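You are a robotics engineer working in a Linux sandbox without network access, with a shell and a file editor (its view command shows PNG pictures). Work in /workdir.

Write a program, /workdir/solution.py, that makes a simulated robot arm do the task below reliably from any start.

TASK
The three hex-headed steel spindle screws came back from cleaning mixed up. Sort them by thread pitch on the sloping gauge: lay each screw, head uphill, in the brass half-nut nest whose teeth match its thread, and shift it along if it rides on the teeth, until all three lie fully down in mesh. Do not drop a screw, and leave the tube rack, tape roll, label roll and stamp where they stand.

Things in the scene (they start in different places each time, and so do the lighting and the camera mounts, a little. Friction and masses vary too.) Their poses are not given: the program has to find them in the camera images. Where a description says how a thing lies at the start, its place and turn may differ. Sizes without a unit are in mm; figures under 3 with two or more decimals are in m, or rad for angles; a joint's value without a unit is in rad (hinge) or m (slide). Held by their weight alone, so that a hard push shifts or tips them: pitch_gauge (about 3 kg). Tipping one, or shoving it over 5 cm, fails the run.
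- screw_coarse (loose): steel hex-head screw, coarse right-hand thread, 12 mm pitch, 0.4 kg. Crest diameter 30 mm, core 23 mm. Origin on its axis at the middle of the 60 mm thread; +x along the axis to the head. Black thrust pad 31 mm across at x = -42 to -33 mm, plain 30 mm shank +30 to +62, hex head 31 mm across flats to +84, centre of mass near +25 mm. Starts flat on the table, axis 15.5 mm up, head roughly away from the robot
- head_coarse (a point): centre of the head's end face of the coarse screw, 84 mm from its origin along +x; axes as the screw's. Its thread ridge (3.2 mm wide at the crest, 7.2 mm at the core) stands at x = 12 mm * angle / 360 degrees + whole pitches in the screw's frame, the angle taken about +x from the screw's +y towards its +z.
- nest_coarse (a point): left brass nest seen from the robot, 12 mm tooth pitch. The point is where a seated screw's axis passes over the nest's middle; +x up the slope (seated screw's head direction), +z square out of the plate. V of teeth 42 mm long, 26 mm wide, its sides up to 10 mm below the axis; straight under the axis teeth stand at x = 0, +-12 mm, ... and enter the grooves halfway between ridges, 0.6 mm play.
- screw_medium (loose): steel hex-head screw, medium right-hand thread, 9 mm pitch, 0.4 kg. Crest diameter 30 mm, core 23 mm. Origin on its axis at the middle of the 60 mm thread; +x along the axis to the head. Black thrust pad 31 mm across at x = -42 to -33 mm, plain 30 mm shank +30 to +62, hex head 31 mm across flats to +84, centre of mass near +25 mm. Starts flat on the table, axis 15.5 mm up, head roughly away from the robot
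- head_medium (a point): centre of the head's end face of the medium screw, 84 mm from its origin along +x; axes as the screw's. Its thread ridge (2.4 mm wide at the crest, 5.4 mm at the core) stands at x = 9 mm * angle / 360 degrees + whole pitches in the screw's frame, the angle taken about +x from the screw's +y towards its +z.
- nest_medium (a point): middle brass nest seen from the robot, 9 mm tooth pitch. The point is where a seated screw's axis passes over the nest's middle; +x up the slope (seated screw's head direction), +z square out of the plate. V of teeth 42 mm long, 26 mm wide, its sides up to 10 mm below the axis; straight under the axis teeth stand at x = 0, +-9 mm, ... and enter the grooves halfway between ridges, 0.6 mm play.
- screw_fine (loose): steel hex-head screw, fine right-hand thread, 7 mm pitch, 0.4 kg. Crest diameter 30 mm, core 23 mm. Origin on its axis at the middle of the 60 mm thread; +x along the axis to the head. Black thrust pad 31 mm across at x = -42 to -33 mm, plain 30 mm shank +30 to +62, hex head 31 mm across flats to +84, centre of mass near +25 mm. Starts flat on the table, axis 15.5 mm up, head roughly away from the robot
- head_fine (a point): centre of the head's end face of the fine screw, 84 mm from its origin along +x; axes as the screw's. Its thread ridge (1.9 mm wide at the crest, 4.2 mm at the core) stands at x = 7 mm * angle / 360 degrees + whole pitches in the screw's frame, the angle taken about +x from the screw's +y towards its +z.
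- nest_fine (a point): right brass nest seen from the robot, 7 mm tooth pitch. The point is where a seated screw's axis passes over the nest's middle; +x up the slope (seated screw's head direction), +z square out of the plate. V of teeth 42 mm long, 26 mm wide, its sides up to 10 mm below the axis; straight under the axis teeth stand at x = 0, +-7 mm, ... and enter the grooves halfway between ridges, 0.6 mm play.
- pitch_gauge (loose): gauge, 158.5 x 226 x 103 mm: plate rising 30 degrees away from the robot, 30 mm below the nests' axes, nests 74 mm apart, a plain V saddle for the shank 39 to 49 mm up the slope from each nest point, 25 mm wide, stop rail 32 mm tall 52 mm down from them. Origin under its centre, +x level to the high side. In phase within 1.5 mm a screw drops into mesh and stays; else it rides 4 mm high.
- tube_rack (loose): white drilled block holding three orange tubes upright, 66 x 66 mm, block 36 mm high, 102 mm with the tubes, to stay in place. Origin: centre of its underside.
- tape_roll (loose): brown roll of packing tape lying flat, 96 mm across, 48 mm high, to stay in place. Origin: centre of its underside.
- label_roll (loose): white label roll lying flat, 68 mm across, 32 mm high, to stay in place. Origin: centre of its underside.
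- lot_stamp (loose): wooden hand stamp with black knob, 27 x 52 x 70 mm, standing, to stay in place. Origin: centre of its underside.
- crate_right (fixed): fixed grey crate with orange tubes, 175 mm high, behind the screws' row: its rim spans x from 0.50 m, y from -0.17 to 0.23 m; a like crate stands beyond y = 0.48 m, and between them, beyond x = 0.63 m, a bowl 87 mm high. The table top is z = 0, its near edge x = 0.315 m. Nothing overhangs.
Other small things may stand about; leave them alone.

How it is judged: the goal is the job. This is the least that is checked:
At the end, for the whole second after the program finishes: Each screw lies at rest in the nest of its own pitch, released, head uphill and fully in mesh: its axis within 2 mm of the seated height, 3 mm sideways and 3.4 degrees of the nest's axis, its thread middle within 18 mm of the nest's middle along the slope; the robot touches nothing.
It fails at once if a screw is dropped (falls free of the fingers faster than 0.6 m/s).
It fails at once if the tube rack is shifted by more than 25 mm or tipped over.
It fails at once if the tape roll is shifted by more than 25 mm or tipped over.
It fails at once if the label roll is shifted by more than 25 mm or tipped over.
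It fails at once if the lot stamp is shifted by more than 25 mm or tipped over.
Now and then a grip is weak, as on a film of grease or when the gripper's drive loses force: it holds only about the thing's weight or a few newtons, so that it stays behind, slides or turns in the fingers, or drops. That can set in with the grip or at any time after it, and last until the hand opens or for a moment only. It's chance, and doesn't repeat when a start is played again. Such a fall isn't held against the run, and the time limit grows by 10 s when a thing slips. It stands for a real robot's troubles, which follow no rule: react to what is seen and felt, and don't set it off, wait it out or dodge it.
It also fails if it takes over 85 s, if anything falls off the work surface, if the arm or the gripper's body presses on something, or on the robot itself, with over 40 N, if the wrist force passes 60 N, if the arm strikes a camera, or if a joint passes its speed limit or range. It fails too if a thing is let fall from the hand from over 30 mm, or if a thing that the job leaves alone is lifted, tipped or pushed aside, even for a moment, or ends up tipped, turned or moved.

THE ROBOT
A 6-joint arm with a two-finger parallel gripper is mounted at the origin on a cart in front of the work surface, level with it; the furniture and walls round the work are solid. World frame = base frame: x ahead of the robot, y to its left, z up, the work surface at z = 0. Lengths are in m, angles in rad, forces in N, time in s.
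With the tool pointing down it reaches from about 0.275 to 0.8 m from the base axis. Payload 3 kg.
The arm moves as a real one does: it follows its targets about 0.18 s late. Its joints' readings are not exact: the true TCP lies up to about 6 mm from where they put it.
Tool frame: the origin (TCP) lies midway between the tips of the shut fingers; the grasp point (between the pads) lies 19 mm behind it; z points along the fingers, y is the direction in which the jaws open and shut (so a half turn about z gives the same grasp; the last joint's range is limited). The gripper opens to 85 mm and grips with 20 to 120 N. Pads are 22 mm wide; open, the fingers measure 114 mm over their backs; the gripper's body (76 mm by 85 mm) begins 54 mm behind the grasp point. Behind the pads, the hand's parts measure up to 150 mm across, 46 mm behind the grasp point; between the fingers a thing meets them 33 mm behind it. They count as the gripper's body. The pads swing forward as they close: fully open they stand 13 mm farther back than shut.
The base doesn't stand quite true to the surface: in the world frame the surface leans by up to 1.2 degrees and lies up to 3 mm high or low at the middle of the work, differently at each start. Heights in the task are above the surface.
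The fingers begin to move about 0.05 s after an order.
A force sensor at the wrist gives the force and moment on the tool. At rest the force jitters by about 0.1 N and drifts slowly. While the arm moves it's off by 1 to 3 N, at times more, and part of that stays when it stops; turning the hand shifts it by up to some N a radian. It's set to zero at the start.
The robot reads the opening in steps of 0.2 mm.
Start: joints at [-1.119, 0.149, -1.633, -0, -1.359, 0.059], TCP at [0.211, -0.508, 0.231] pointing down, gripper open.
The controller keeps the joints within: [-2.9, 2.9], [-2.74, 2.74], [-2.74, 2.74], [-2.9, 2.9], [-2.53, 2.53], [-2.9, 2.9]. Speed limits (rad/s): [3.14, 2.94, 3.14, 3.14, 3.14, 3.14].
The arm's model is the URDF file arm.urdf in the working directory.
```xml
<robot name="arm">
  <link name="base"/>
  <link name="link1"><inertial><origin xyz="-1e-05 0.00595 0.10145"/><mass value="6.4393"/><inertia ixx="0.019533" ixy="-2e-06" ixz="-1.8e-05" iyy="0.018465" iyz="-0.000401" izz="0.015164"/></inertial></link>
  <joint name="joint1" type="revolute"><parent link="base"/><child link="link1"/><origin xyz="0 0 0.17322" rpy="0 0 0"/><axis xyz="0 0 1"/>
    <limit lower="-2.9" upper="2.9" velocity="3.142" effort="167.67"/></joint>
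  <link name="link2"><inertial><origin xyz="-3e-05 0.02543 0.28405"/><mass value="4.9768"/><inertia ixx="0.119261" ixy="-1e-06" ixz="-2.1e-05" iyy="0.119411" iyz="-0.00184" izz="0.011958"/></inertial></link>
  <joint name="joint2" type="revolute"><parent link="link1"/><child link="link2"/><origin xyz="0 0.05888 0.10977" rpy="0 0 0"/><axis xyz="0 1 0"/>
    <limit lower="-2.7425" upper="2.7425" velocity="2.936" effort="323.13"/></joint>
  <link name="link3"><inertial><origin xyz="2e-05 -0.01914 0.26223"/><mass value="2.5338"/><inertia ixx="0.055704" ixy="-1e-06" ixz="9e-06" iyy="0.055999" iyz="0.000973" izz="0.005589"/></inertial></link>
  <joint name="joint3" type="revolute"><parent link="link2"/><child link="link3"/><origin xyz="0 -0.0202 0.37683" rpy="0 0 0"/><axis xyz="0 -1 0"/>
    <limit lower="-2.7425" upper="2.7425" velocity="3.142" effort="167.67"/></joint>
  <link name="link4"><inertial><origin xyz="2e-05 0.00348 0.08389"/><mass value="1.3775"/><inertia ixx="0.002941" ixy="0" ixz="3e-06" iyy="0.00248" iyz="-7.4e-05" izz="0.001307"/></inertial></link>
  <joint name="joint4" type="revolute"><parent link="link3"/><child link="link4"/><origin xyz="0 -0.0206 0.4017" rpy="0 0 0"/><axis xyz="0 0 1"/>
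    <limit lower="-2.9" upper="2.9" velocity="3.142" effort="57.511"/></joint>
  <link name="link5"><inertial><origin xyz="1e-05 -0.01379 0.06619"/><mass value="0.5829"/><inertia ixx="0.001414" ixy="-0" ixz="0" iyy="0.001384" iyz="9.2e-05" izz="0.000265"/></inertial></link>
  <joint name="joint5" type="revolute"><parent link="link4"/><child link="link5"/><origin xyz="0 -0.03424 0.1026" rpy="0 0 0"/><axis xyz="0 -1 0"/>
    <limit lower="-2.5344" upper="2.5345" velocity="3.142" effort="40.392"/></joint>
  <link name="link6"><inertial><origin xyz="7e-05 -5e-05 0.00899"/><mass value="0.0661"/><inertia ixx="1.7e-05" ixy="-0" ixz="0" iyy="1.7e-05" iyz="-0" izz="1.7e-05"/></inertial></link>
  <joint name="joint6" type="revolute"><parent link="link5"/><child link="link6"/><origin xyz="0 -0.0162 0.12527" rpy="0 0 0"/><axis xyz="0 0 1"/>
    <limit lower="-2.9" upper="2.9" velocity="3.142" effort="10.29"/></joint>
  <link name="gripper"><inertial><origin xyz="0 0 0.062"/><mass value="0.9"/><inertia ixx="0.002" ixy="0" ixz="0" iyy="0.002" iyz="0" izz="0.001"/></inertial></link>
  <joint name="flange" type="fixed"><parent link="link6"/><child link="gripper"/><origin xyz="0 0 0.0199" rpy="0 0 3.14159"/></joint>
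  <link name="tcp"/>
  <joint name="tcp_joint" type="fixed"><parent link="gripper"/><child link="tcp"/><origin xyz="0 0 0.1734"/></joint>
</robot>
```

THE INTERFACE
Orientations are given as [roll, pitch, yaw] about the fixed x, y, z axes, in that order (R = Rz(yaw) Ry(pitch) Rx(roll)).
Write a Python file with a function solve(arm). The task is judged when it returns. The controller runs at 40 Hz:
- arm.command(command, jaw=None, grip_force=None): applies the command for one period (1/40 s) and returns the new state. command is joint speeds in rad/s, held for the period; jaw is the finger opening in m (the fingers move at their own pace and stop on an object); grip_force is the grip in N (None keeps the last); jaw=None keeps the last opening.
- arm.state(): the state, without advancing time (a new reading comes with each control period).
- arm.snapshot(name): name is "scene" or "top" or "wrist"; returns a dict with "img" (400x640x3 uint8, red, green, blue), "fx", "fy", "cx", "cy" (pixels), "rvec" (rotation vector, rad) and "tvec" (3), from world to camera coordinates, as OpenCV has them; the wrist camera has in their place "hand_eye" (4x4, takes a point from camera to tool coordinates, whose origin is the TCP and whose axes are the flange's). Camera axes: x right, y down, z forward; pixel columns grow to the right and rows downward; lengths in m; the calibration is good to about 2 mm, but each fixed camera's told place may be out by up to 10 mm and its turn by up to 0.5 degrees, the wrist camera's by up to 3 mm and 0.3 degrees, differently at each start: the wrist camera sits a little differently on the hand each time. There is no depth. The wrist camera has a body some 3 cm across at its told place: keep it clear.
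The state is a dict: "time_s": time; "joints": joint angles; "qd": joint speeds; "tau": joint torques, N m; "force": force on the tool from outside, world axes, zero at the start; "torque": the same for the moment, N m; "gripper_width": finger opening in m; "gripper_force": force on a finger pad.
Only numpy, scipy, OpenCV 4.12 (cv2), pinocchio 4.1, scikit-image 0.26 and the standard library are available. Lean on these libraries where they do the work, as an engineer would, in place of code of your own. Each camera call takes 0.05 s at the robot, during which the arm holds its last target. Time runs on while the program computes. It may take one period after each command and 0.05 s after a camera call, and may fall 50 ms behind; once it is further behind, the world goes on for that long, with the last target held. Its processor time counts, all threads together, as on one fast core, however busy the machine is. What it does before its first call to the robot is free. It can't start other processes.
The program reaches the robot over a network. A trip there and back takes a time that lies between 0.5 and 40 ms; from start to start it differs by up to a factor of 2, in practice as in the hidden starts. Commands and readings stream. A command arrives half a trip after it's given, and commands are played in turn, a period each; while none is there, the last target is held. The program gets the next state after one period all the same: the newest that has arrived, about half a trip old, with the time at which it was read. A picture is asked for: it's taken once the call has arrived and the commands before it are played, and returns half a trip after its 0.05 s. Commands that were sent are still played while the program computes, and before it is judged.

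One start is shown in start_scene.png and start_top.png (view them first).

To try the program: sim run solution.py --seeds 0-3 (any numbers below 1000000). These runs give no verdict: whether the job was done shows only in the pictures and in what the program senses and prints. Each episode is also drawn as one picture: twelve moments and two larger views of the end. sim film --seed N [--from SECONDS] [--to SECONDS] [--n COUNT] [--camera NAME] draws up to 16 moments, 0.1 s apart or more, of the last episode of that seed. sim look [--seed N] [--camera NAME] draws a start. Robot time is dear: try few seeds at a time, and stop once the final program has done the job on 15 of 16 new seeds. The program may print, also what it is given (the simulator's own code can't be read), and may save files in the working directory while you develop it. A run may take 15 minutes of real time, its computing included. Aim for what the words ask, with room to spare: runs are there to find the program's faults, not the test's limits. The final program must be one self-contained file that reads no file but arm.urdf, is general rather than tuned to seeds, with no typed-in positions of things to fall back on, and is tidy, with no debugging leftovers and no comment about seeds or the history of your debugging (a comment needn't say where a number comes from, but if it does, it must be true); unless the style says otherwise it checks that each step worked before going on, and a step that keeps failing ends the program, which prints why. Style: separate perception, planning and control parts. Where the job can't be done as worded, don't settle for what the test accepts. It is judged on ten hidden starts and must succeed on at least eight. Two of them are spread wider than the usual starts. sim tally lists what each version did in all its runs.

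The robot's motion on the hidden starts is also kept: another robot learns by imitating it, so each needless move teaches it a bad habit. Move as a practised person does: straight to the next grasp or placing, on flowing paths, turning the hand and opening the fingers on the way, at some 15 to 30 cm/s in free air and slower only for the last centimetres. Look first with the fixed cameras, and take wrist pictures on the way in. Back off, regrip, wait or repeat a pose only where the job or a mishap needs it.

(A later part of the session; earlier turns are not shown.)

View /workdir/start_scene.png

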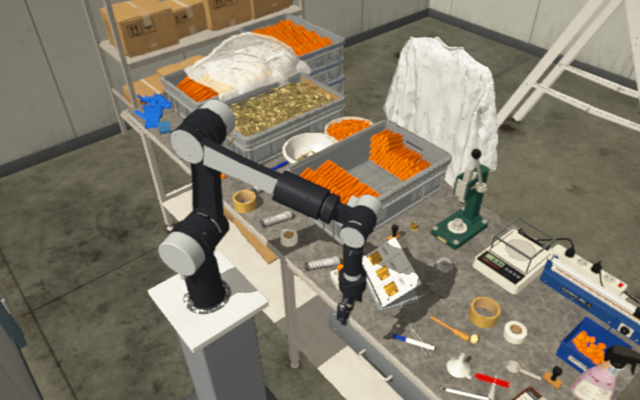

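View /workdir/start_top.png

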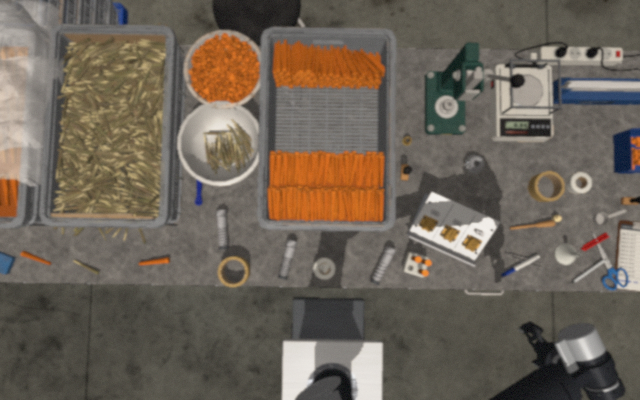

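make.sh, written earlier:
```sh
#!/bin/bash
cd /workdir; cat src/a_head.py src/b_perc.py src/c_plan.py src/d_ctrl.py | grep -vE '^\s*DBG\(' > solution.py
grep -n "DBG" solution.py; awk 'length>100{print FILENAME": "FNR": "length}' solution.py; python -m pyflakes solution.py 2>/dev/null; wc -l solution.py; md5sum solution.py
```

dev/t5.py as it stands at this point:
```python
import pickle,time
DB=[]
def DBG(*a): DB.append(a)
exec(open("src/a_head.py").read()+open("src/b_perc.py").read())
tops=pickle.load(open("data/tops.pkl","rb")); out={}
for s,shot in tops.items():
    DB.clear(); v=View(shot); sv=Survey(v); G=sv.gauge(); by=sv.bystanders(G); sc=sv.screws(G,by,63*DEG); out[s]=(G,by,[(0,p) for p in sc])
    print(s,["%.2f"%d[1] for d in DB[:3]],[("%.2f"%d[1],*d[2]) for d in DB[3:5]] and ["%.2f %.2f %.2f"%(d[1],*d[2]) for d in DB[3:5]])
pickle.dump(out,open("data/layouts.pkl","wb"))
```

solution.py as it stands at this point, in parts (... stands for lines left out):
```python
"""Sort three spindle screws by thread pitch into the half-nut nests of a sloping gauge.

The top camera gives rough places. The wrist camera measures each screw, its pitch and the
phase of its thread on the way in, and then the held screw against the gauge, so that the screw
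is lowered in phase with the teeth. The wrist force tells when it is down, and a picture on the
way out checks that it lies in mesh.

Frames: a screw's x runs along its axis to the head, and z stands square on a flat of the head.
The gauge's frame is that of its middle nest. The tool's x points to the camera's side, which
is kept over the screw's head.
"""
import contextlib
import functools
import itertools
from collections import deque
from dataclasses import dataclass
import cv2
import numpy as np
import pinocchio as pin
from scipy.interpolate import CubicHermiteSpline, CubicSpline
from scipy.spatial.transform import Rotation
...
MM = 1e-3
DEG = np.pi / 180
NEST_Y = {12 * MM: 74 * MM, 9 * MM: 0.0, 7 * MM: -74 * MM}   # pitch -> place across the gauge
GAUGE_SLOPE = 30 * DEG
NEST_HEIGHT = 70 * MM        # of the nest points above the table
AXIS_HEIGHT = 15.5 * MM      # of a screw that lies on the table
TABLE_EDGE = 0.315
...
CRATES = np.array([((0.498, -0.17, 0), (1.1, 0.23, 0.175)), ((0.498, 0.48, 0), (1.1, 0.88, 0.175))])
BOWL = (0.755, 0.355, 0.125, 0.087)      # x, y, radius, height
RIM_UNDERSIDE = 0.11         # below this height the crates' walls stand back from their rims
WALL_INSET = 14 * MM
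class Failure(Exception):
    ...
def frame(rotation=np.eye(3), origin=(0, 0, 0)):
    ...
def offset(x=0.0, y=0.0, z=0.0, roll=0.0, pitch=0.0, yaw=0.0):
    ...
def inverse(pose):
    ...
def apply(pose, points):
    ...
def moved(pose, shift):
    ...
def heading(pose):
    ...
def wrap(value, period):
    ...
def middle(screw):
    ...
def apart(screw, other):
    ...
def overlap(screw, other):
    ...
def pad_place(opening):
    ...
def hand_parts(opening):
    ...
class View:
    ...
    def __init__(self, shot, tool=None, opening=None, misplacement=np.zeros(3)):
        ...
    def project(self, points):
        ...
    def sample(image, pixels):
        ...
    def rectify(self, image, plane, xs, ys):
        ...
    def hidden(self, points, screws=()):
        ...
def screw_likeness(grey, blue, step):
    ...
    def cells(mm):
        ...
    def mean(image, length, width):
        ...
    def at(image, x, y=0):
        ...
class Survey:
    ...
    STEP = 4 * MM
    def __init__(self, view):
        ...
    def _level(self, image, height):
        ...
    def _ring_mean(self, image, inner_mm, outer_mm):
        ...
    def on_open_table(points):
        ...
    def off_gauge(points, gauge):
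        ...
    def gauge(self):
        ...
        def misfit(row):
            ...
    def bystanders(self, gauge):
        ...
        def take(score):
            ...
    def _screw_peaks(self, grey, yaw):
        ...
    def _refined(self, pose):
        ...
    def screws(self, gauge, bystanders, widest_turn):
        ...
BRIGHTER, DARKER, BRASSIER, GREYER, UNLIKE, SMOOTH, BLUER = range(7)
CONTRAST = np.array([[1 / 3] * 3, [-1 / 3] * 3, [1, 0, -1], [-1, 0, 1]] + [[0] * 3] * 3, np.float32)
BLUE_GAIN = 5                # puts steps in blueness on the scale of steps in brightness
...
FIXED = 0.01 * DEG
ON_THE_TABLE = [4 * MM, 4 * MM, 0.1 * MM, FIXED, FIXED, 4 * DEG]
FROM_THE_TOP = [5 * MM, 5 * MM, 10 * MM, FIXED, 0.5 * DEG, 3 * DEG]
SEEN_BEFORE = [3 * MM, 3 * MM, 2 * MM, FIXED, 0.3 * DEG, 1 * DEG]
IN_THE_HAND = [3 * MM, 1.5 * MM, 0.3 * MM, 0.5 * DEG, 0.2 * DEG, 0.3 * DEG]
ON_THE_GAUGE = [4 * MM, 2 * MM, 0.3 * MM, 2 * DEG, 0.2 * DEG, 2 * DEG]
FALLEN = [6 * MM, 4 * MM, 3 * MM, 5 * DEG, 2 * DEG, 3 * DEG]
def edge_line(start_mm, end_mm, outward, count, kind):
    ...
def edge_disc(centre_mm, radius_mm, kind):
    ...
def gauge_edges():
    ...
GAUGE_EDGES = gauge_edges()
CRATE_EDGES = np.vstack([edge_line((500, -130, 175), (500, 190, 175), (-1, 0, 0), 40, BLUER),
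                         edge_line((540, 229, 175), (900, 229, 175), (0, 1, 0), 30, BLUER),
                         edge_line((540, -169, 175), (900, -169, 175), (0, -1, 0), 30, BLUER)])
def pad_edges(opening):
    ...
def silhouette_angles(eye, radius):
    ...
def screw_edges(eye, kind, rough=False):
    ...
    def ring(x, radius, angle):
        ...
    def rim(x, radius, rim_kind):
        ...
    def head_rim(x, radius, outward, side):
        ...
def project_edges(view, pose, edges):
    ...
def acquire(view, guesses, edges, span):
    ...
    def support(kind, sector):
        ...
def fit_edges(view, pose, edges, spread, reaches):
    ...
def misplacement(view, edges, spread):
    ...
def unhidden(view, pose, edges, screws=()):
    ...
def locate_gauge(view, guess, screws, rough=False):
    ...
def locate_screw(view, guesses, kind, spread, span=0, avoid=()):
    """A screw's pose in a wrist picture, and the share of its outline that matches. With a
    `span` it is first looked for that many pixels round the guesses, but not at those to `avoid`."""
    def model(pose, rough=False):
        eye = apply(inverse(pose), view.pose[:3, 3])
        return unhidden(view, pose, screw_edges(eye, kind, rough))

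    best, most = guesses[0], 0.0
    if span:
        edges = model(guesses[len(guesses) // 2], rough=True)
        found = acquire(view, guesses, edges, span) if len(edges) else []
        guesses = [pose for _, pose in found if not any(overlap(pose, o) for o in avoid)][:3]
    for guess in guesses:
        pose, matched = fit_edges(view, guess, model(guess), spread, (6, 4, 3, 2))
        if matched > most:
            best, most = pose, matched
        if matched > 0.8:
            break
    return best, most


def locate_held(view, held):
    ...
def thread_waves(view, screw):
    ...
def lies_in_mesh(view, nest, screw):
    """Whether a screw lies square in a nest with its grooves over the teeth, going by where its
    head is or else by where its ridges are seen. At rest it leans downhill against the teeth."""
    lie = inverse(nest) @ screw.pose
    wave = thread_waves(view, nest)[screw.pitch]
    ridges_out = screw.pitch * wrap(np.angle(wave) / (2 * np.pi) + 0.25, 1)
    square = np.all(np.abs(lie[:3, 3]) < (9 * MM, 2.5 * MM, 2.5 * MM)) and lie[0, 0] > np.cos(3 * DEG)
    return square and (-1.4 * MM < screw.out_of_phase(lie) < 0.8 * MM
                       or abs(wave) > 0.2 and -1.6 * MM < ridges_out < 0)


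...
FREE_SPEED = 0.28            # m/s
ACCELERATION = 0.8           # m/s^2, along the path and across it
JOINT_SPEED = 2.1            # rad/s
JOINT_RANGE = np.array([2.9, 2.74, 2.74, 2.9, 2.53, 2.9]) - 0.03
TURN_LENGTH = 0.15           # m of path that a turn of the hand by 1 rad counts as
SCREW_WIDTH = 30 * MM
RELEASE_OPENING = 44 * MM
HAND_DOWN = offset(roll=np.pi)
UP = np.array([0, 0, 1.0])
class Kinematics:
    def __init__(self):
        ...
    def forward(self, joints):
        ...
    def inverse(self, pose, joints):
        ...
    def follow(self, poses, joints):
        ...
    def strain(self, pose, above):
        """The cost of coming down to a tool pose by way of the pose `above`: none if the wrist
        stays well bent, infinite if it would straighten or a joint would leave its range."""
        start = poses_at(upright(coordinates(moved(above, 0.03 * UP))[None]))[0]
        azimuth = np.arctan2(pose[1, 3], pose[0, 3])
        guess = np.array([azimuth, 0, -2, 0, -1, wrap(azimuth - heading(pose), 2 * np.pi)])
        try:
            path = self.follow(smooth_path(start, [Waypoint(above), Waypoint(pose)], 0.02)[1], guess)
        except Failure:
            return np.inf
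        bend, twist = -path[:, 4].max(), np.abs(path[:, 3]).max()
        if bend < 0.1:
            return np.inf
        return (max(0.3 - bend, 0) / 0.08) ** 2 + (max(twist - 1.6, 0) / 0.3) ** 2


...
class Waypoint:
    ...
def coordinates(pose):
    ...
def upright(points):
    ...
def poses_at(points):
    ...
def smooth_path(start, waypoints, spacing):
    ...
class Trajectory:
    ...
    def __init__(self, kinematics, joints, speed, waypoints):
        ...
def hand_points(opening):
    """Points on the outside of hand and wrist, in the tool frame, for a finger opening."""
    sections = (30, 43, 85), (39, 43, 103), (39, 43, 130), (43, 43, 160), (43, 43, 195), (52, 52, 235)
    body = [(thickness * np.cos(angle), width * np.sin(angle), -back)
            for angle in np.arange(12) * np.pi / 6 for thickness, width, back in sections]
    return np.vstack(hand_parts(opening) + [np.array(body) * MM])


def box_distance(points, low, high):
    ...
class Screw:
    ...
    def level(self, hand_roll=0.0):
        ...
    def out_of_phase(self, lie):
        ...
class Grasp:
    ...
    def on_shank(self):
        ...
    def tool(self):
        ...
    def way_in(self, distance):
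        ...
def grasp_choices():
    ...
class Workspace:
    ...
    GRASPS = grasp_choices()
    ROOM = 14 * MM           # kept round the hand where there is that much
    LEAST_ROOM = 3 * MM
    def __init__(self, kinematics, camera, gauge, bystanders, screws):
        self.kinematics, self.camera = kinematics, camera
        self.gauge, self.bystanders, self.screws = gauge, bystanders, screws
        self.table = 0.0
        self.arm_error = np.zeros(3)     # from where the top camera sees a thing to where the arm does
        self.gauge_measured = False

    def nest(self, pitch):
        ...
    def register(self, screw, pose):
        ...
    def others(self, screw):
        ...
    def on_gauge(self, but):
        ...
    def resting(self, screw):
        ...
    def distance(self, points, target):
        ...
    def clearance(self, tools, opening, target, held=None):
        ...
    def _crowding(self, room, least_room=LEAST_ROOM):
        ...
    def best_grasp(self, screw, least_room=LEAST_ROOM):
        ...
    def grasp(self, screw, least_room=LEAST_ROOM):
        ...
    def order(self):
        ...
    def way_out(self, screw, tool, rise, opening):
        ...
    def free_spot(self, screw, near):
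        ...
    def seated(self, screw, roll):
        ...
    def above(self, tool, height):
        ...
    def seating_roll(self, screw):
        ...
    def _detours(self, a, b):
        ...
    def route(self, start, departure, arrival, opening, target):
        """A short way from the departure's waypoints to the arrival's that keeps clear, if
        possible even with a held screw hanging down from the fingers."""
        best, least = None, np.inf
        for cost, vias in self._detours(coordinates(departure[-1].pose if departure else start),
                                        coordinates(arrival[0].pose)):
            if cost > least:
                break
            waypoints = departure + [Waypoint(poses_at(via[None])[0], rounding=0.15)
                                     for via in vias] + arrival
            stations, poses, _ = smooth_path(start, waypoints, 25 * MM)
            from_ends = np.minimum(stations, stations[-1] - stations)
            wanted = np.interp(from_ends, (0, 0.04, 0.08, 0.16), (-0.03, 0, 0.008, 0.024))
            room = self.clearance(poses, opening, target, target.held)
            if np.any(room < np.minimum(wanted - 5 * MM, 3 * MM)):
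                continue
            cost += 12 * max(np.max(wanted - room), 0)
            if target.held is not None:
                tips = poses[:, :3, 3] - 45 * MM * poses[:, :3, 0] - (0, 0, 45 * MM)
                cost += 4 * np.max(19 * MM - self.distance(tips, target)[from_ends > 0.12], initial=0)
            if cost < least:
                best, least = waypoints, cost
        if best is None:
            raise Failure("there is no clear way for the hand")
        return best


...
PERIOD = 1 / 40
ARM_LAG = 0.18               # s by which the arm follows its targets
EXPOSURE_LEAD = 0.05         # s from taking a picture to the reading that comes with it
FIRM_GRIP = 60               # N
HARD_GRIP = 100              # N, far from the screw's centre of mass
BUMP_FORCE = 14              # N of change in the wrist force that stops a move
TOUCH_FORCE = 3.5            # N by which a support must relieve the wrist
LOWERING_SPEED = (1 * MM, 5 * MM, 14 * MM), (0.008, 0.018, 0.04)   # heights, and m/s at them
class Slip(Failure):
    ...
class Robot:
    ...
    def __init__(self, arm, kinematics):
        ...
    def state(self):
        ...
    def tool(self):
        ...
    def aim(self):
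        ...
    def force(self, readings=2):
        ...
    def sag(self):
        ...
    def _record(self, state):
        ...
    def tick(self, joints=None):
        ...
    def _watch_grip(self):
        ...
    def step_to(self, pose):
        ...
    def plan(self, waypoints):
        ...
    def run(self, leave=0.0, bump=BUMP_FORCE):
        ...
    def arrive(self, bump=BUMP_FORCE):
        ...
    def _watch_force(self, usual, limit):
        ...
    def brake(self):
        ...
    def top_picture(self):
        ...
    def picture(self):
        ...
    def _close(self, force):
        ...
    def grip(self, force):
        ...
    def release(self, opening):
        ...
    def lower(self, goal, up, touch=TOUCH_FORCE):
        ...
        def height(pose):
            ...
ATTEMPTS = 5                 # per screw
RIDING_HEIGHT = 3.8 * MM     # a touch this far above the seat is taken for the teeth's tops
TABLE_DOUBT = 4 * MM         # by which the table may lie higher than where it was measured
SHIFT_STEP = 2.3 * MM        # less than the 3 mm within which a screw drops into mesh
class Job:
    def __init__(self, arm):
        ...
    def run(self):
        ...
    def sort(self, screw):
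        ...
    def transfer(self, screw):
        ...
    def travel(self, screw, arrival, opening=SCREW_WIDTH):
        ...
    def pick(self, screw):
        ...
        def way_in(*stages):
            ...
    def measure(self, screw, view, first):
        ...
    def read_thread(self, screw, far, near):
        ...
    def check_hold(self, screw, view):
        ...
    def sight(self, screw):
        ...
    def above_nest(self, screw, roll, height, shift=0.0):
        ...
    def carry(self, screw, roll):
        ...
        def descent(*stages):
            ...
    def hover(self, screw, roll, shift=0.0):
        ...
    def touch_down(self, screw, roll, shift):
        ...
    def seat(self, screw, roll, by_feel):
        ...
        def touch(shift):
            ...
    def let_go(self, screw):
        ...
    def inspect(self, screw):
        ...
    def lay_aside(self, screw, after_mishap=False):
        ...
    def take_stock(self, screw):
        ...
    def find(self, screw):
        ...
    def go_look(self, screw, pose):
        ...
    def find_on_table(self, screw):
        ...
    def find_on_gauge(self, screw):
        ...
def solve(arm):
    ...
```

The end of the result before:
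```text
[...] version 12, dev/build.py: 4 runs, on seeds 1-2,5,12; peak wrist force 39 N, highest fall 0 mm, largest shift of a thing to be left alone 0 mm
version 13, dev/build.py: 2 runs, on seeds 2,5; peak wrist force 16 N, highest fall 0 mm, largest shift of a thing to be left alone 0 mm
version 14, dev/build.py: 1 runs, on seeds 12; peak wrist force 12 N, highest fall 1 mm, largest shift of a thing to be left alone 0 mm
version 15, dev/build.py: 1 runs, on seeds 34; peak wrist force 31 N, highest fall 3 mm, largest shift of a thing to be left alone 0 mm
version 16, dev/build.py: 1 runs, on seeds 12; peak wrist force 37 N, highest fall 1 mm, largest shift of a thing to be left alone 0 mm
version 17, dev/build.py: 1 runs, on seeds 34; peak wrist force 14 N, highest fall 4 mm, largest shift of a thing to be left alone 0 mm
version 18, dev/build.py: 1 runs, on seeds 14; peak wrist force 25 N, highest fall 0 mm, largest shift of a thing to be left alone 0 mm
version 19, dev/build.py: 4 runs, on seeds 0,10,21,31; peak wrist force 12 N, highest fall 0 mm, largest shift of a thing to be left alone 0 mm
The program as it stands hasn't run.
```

```bash
cd /workdir && cat dev/ed.py && grep -n "DBG(" src/*.py | head -40; grep -n -A8 "def touch_down" src/d_ctrl.py
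```

```text
def sub(s,a,b):
    assert s.count(a)==1,(s.count(a),a); return s.replace(a,b)
def between(s,a,b,new):
    i=s.index(a); j=s.index(b,i) if b else len(s); return s[:i]+new+s[j:]
src/b_perc.py:195:                DBG("cand",float(_),pose[:2,3].round(3),heading(pose)/DEG)
src/b_perc.py:415:    DBG("calib",pose[:3,3]/MM,matched)
src/b_perc.py:433:    DBG("gauge",view,pose,edges,matched)
src/b_perc.py:453:        DBG("screw",view,pose,model(guess),matched)
src/b_perc.py:492:    DBG("check",lie,screw,wave,ridges_out,screw.out_of_phase(lie))
src/c_plan.py:60:        DBG("strain",bend,twist)
src/c_plan.py:317:                        DBG("room",room)
src/c_plan.py:318:        DBG("grasp",best,least)
src/c_plan.py:364:        DBG("spot",best[:2,3],heading(best)/DEG,least)
src/c_plan.py:390:                DBG("roll",roll,room)
src/c_plan.py:433:            DBG("try",cost)
src/c_plan.py:442:                DBG("spare",np.min(room-wanted))
src/c_plan.py:445:        DBG("route",least,[(w.pose[:3,3]/MM).round().tolist() for w in best])
src/d_ctrl.py:190:        DBG("lower",rest/MM,sag/MM,self.force(1) @ up - unloaded)
src/d_ctrl.py:213:        DBG("survey",[s.pose for s in screws],gauge,bystanders)
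src/d_ctrl.py:294:        DBG("grip",robot.state,held)
src/d_ctrl.py:319:        DBG("waves",thread_waves(view, pose))
src/d_ctrl.py:342:        DBG("held",screw.held)
src/d_ctrl.py:396:        DBG("seat",height,inverse(self.space.nest(screw.pitch)) @ self.robot.tool @ screw.held,inverse(self.space.nest(screw.pitch)) @self.space.seated(screw, roll))
src/d_ctrl.py:492:                DBG("found",pose[:3,3],heading(pose)/DEG,screw.on_gauge)
389:    def touch_down(self, screw, roll, shift):
390-        """Lower the screw into its nest; returns how far above the seat it comes to rest."""
391-        up = self.space.gauge[:3, 2]
392-        astray = coordinates(self.robot.aim) - coordinates(self.above_nest(screw, roll, 0, shift))
393-        if max(np.linalg.norm(np.cross(up, astray[:3])), np.linalg.norm(astray[3:])) > 4.5 * MM:
394-            self.hover(screw, roll, shift)
395-        height = self.robot.lower(self.above_nest(screw, roll, 0, shift), up)
396-        DBG("seat",height,inverse(self.space.nest(screw.pitch)) @ self.robot.tool @ screw.held,inverse(self.space.nest(screw.pitch)) @self.space.seated(screw, roll))
397-        return height
```

```bash
cd /workdir && cat > /tmp/e.py <<'EOF'
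import sys; sys.path.insert(0,'dev')
from ed import *
def edit(f,*pairs):
    s=open(f).read()
    for a,b in pairs: s=sub(s,a,b)
    open(f,'w').write(s)
edit('src/a_head.py',
("""way out checks that it lies in mesh.
""","""way out checks that it lies in mesh. After a slip or a bump the screw is laid down or looked
for, and taken up afresh.

The cameras' told places are corrected at the start: the wrist camera's by the finger pads that
it sees, the top camera's by the rim of the fixed crate.
"""))
edit('src/b_perc.py',
("""    \"\"\"A screw's pose in a wrist picture, and the share of its outline that matches. With a
    `span` it is first looked for that many pixels round the guesses, but not at those to `avoid`.\"\"\"""",
"""    \"\"\"A screw's pose in a wrist picture, and the share of its outline that matches. With a
    `span` it is first looked for that many pixels round the guesses, away from those to `avoid`.
    \"\"\""""),
("""    square = np.all(np.abs(lie[:3, 3]) < (9 * MM, 2.5 * MM, 2.5 * MM)) and lie[0, 0] > np.cos(3 * DEG)
""","""    square = lie[0, 0] > np.cos(3 * DEG) and np.all(np.abs(lie[:3, 3]) / MM < (9, 2.5, 2.5))
"""))
edit('src/c_plan.py',
("""        try:
            path = self.follow(smooth_path(start, [Waypoint(above), Waypoint(pose)], 0.02)[1], guess)
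""","""        _, poses, _ = smooth_path(start, [Waypoint(above), Waypoint(pose)], 0.02)
        try:
            path = self.follow(poses, guess)
"""),
("""    sections = (30, 43, 85), (39, 43, 103), (39, 43, 130), (43, 43, 160), (43, 43, 195), (52, 52, 235)
""","""    sections = [(30, 43, 85), (39, 43, 103), (39, 43, 130), (43, 43, 160), (43, 43, 195),
                (52, 52, 235)]
"""),
("""        self.arm_error = np.zeros(3)     # from where the top camera sees a thing to where the arm does
""","""        self.arm_error = np.zeros(3)     # a thing's place to the arm less that to the top camera
"""),
("""                cost += 4 * np.max(19 * MM - self.distance(tips, target)[from_ends > 0.12], initial=0)
""","""                lacking = 19 * MM - self.distance(tips, target)[from_ends > 0.12]
                cost += 4 * np.max(lacking, initial=0)
"""))
edit('src/d_ctrl.py',
("""        height = self.robot.lower(self.above_nest(screw, roll, 0, shift), up)
        DBG("seat",height,inverse(self.space.nest(screw.pitch)) @ self.robot.tool @ screw.held,inverse(self.space.nest(screw.pitch)) @self.space.seated(screw, roll))
        return height
""","""        return self.robot.lower(self.above_nest(screw, roll, 0, shift), up)
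"""))
EOF
python /tmp/e.py && dev/make.sh && time sim run solution.py --seeds 100-101
```

```text
1571 solution.py
c3f5015a867e1a75cb560a5d52dd801a  solution.py
seed 100: ran (32.02 s, 0.12 s of it while the program computed)
  peaks (forces smoothed over 0.04 s; joint_speed as a share of its limit): {'wrist_N': 8.98, 'joint_speed': 0.33}
  printed:
    9.6 s: the screw of 7 mm pitch lies in mesh.
    18.8 s: the screw of 12 mm pitch lies in mesh.
    30.2 s: the screw of 9 mm pitch lies in mesh.
seed 101: ran (30.63 s, 0.38 s of it while the program computed)
  peaks (forces smoothed over 0.04 s; joint_speed as a share of its limit): {'wrist_N': 14.0, 'joint_speed': 0.26}
  printed:
    8.6 s: the screw of 12 mm pitch lies in mesh.
    17.8 s: the screw of 9 mm pitch lies in mesh.
    28.8 s: the screw of 7 mm pitch lies in mesh.
seed 100 drawn, picture: /workdir/pics/film_31_100.png
seed 101 drawn, picture: /workdir/pics/film_31_101.png
2 run

real	5m44.484s
user	0m0.071s
sys	0m0.031s
```

View /workdir/pics/film_31_100.png

View /workdir/pics/film_31_101.png

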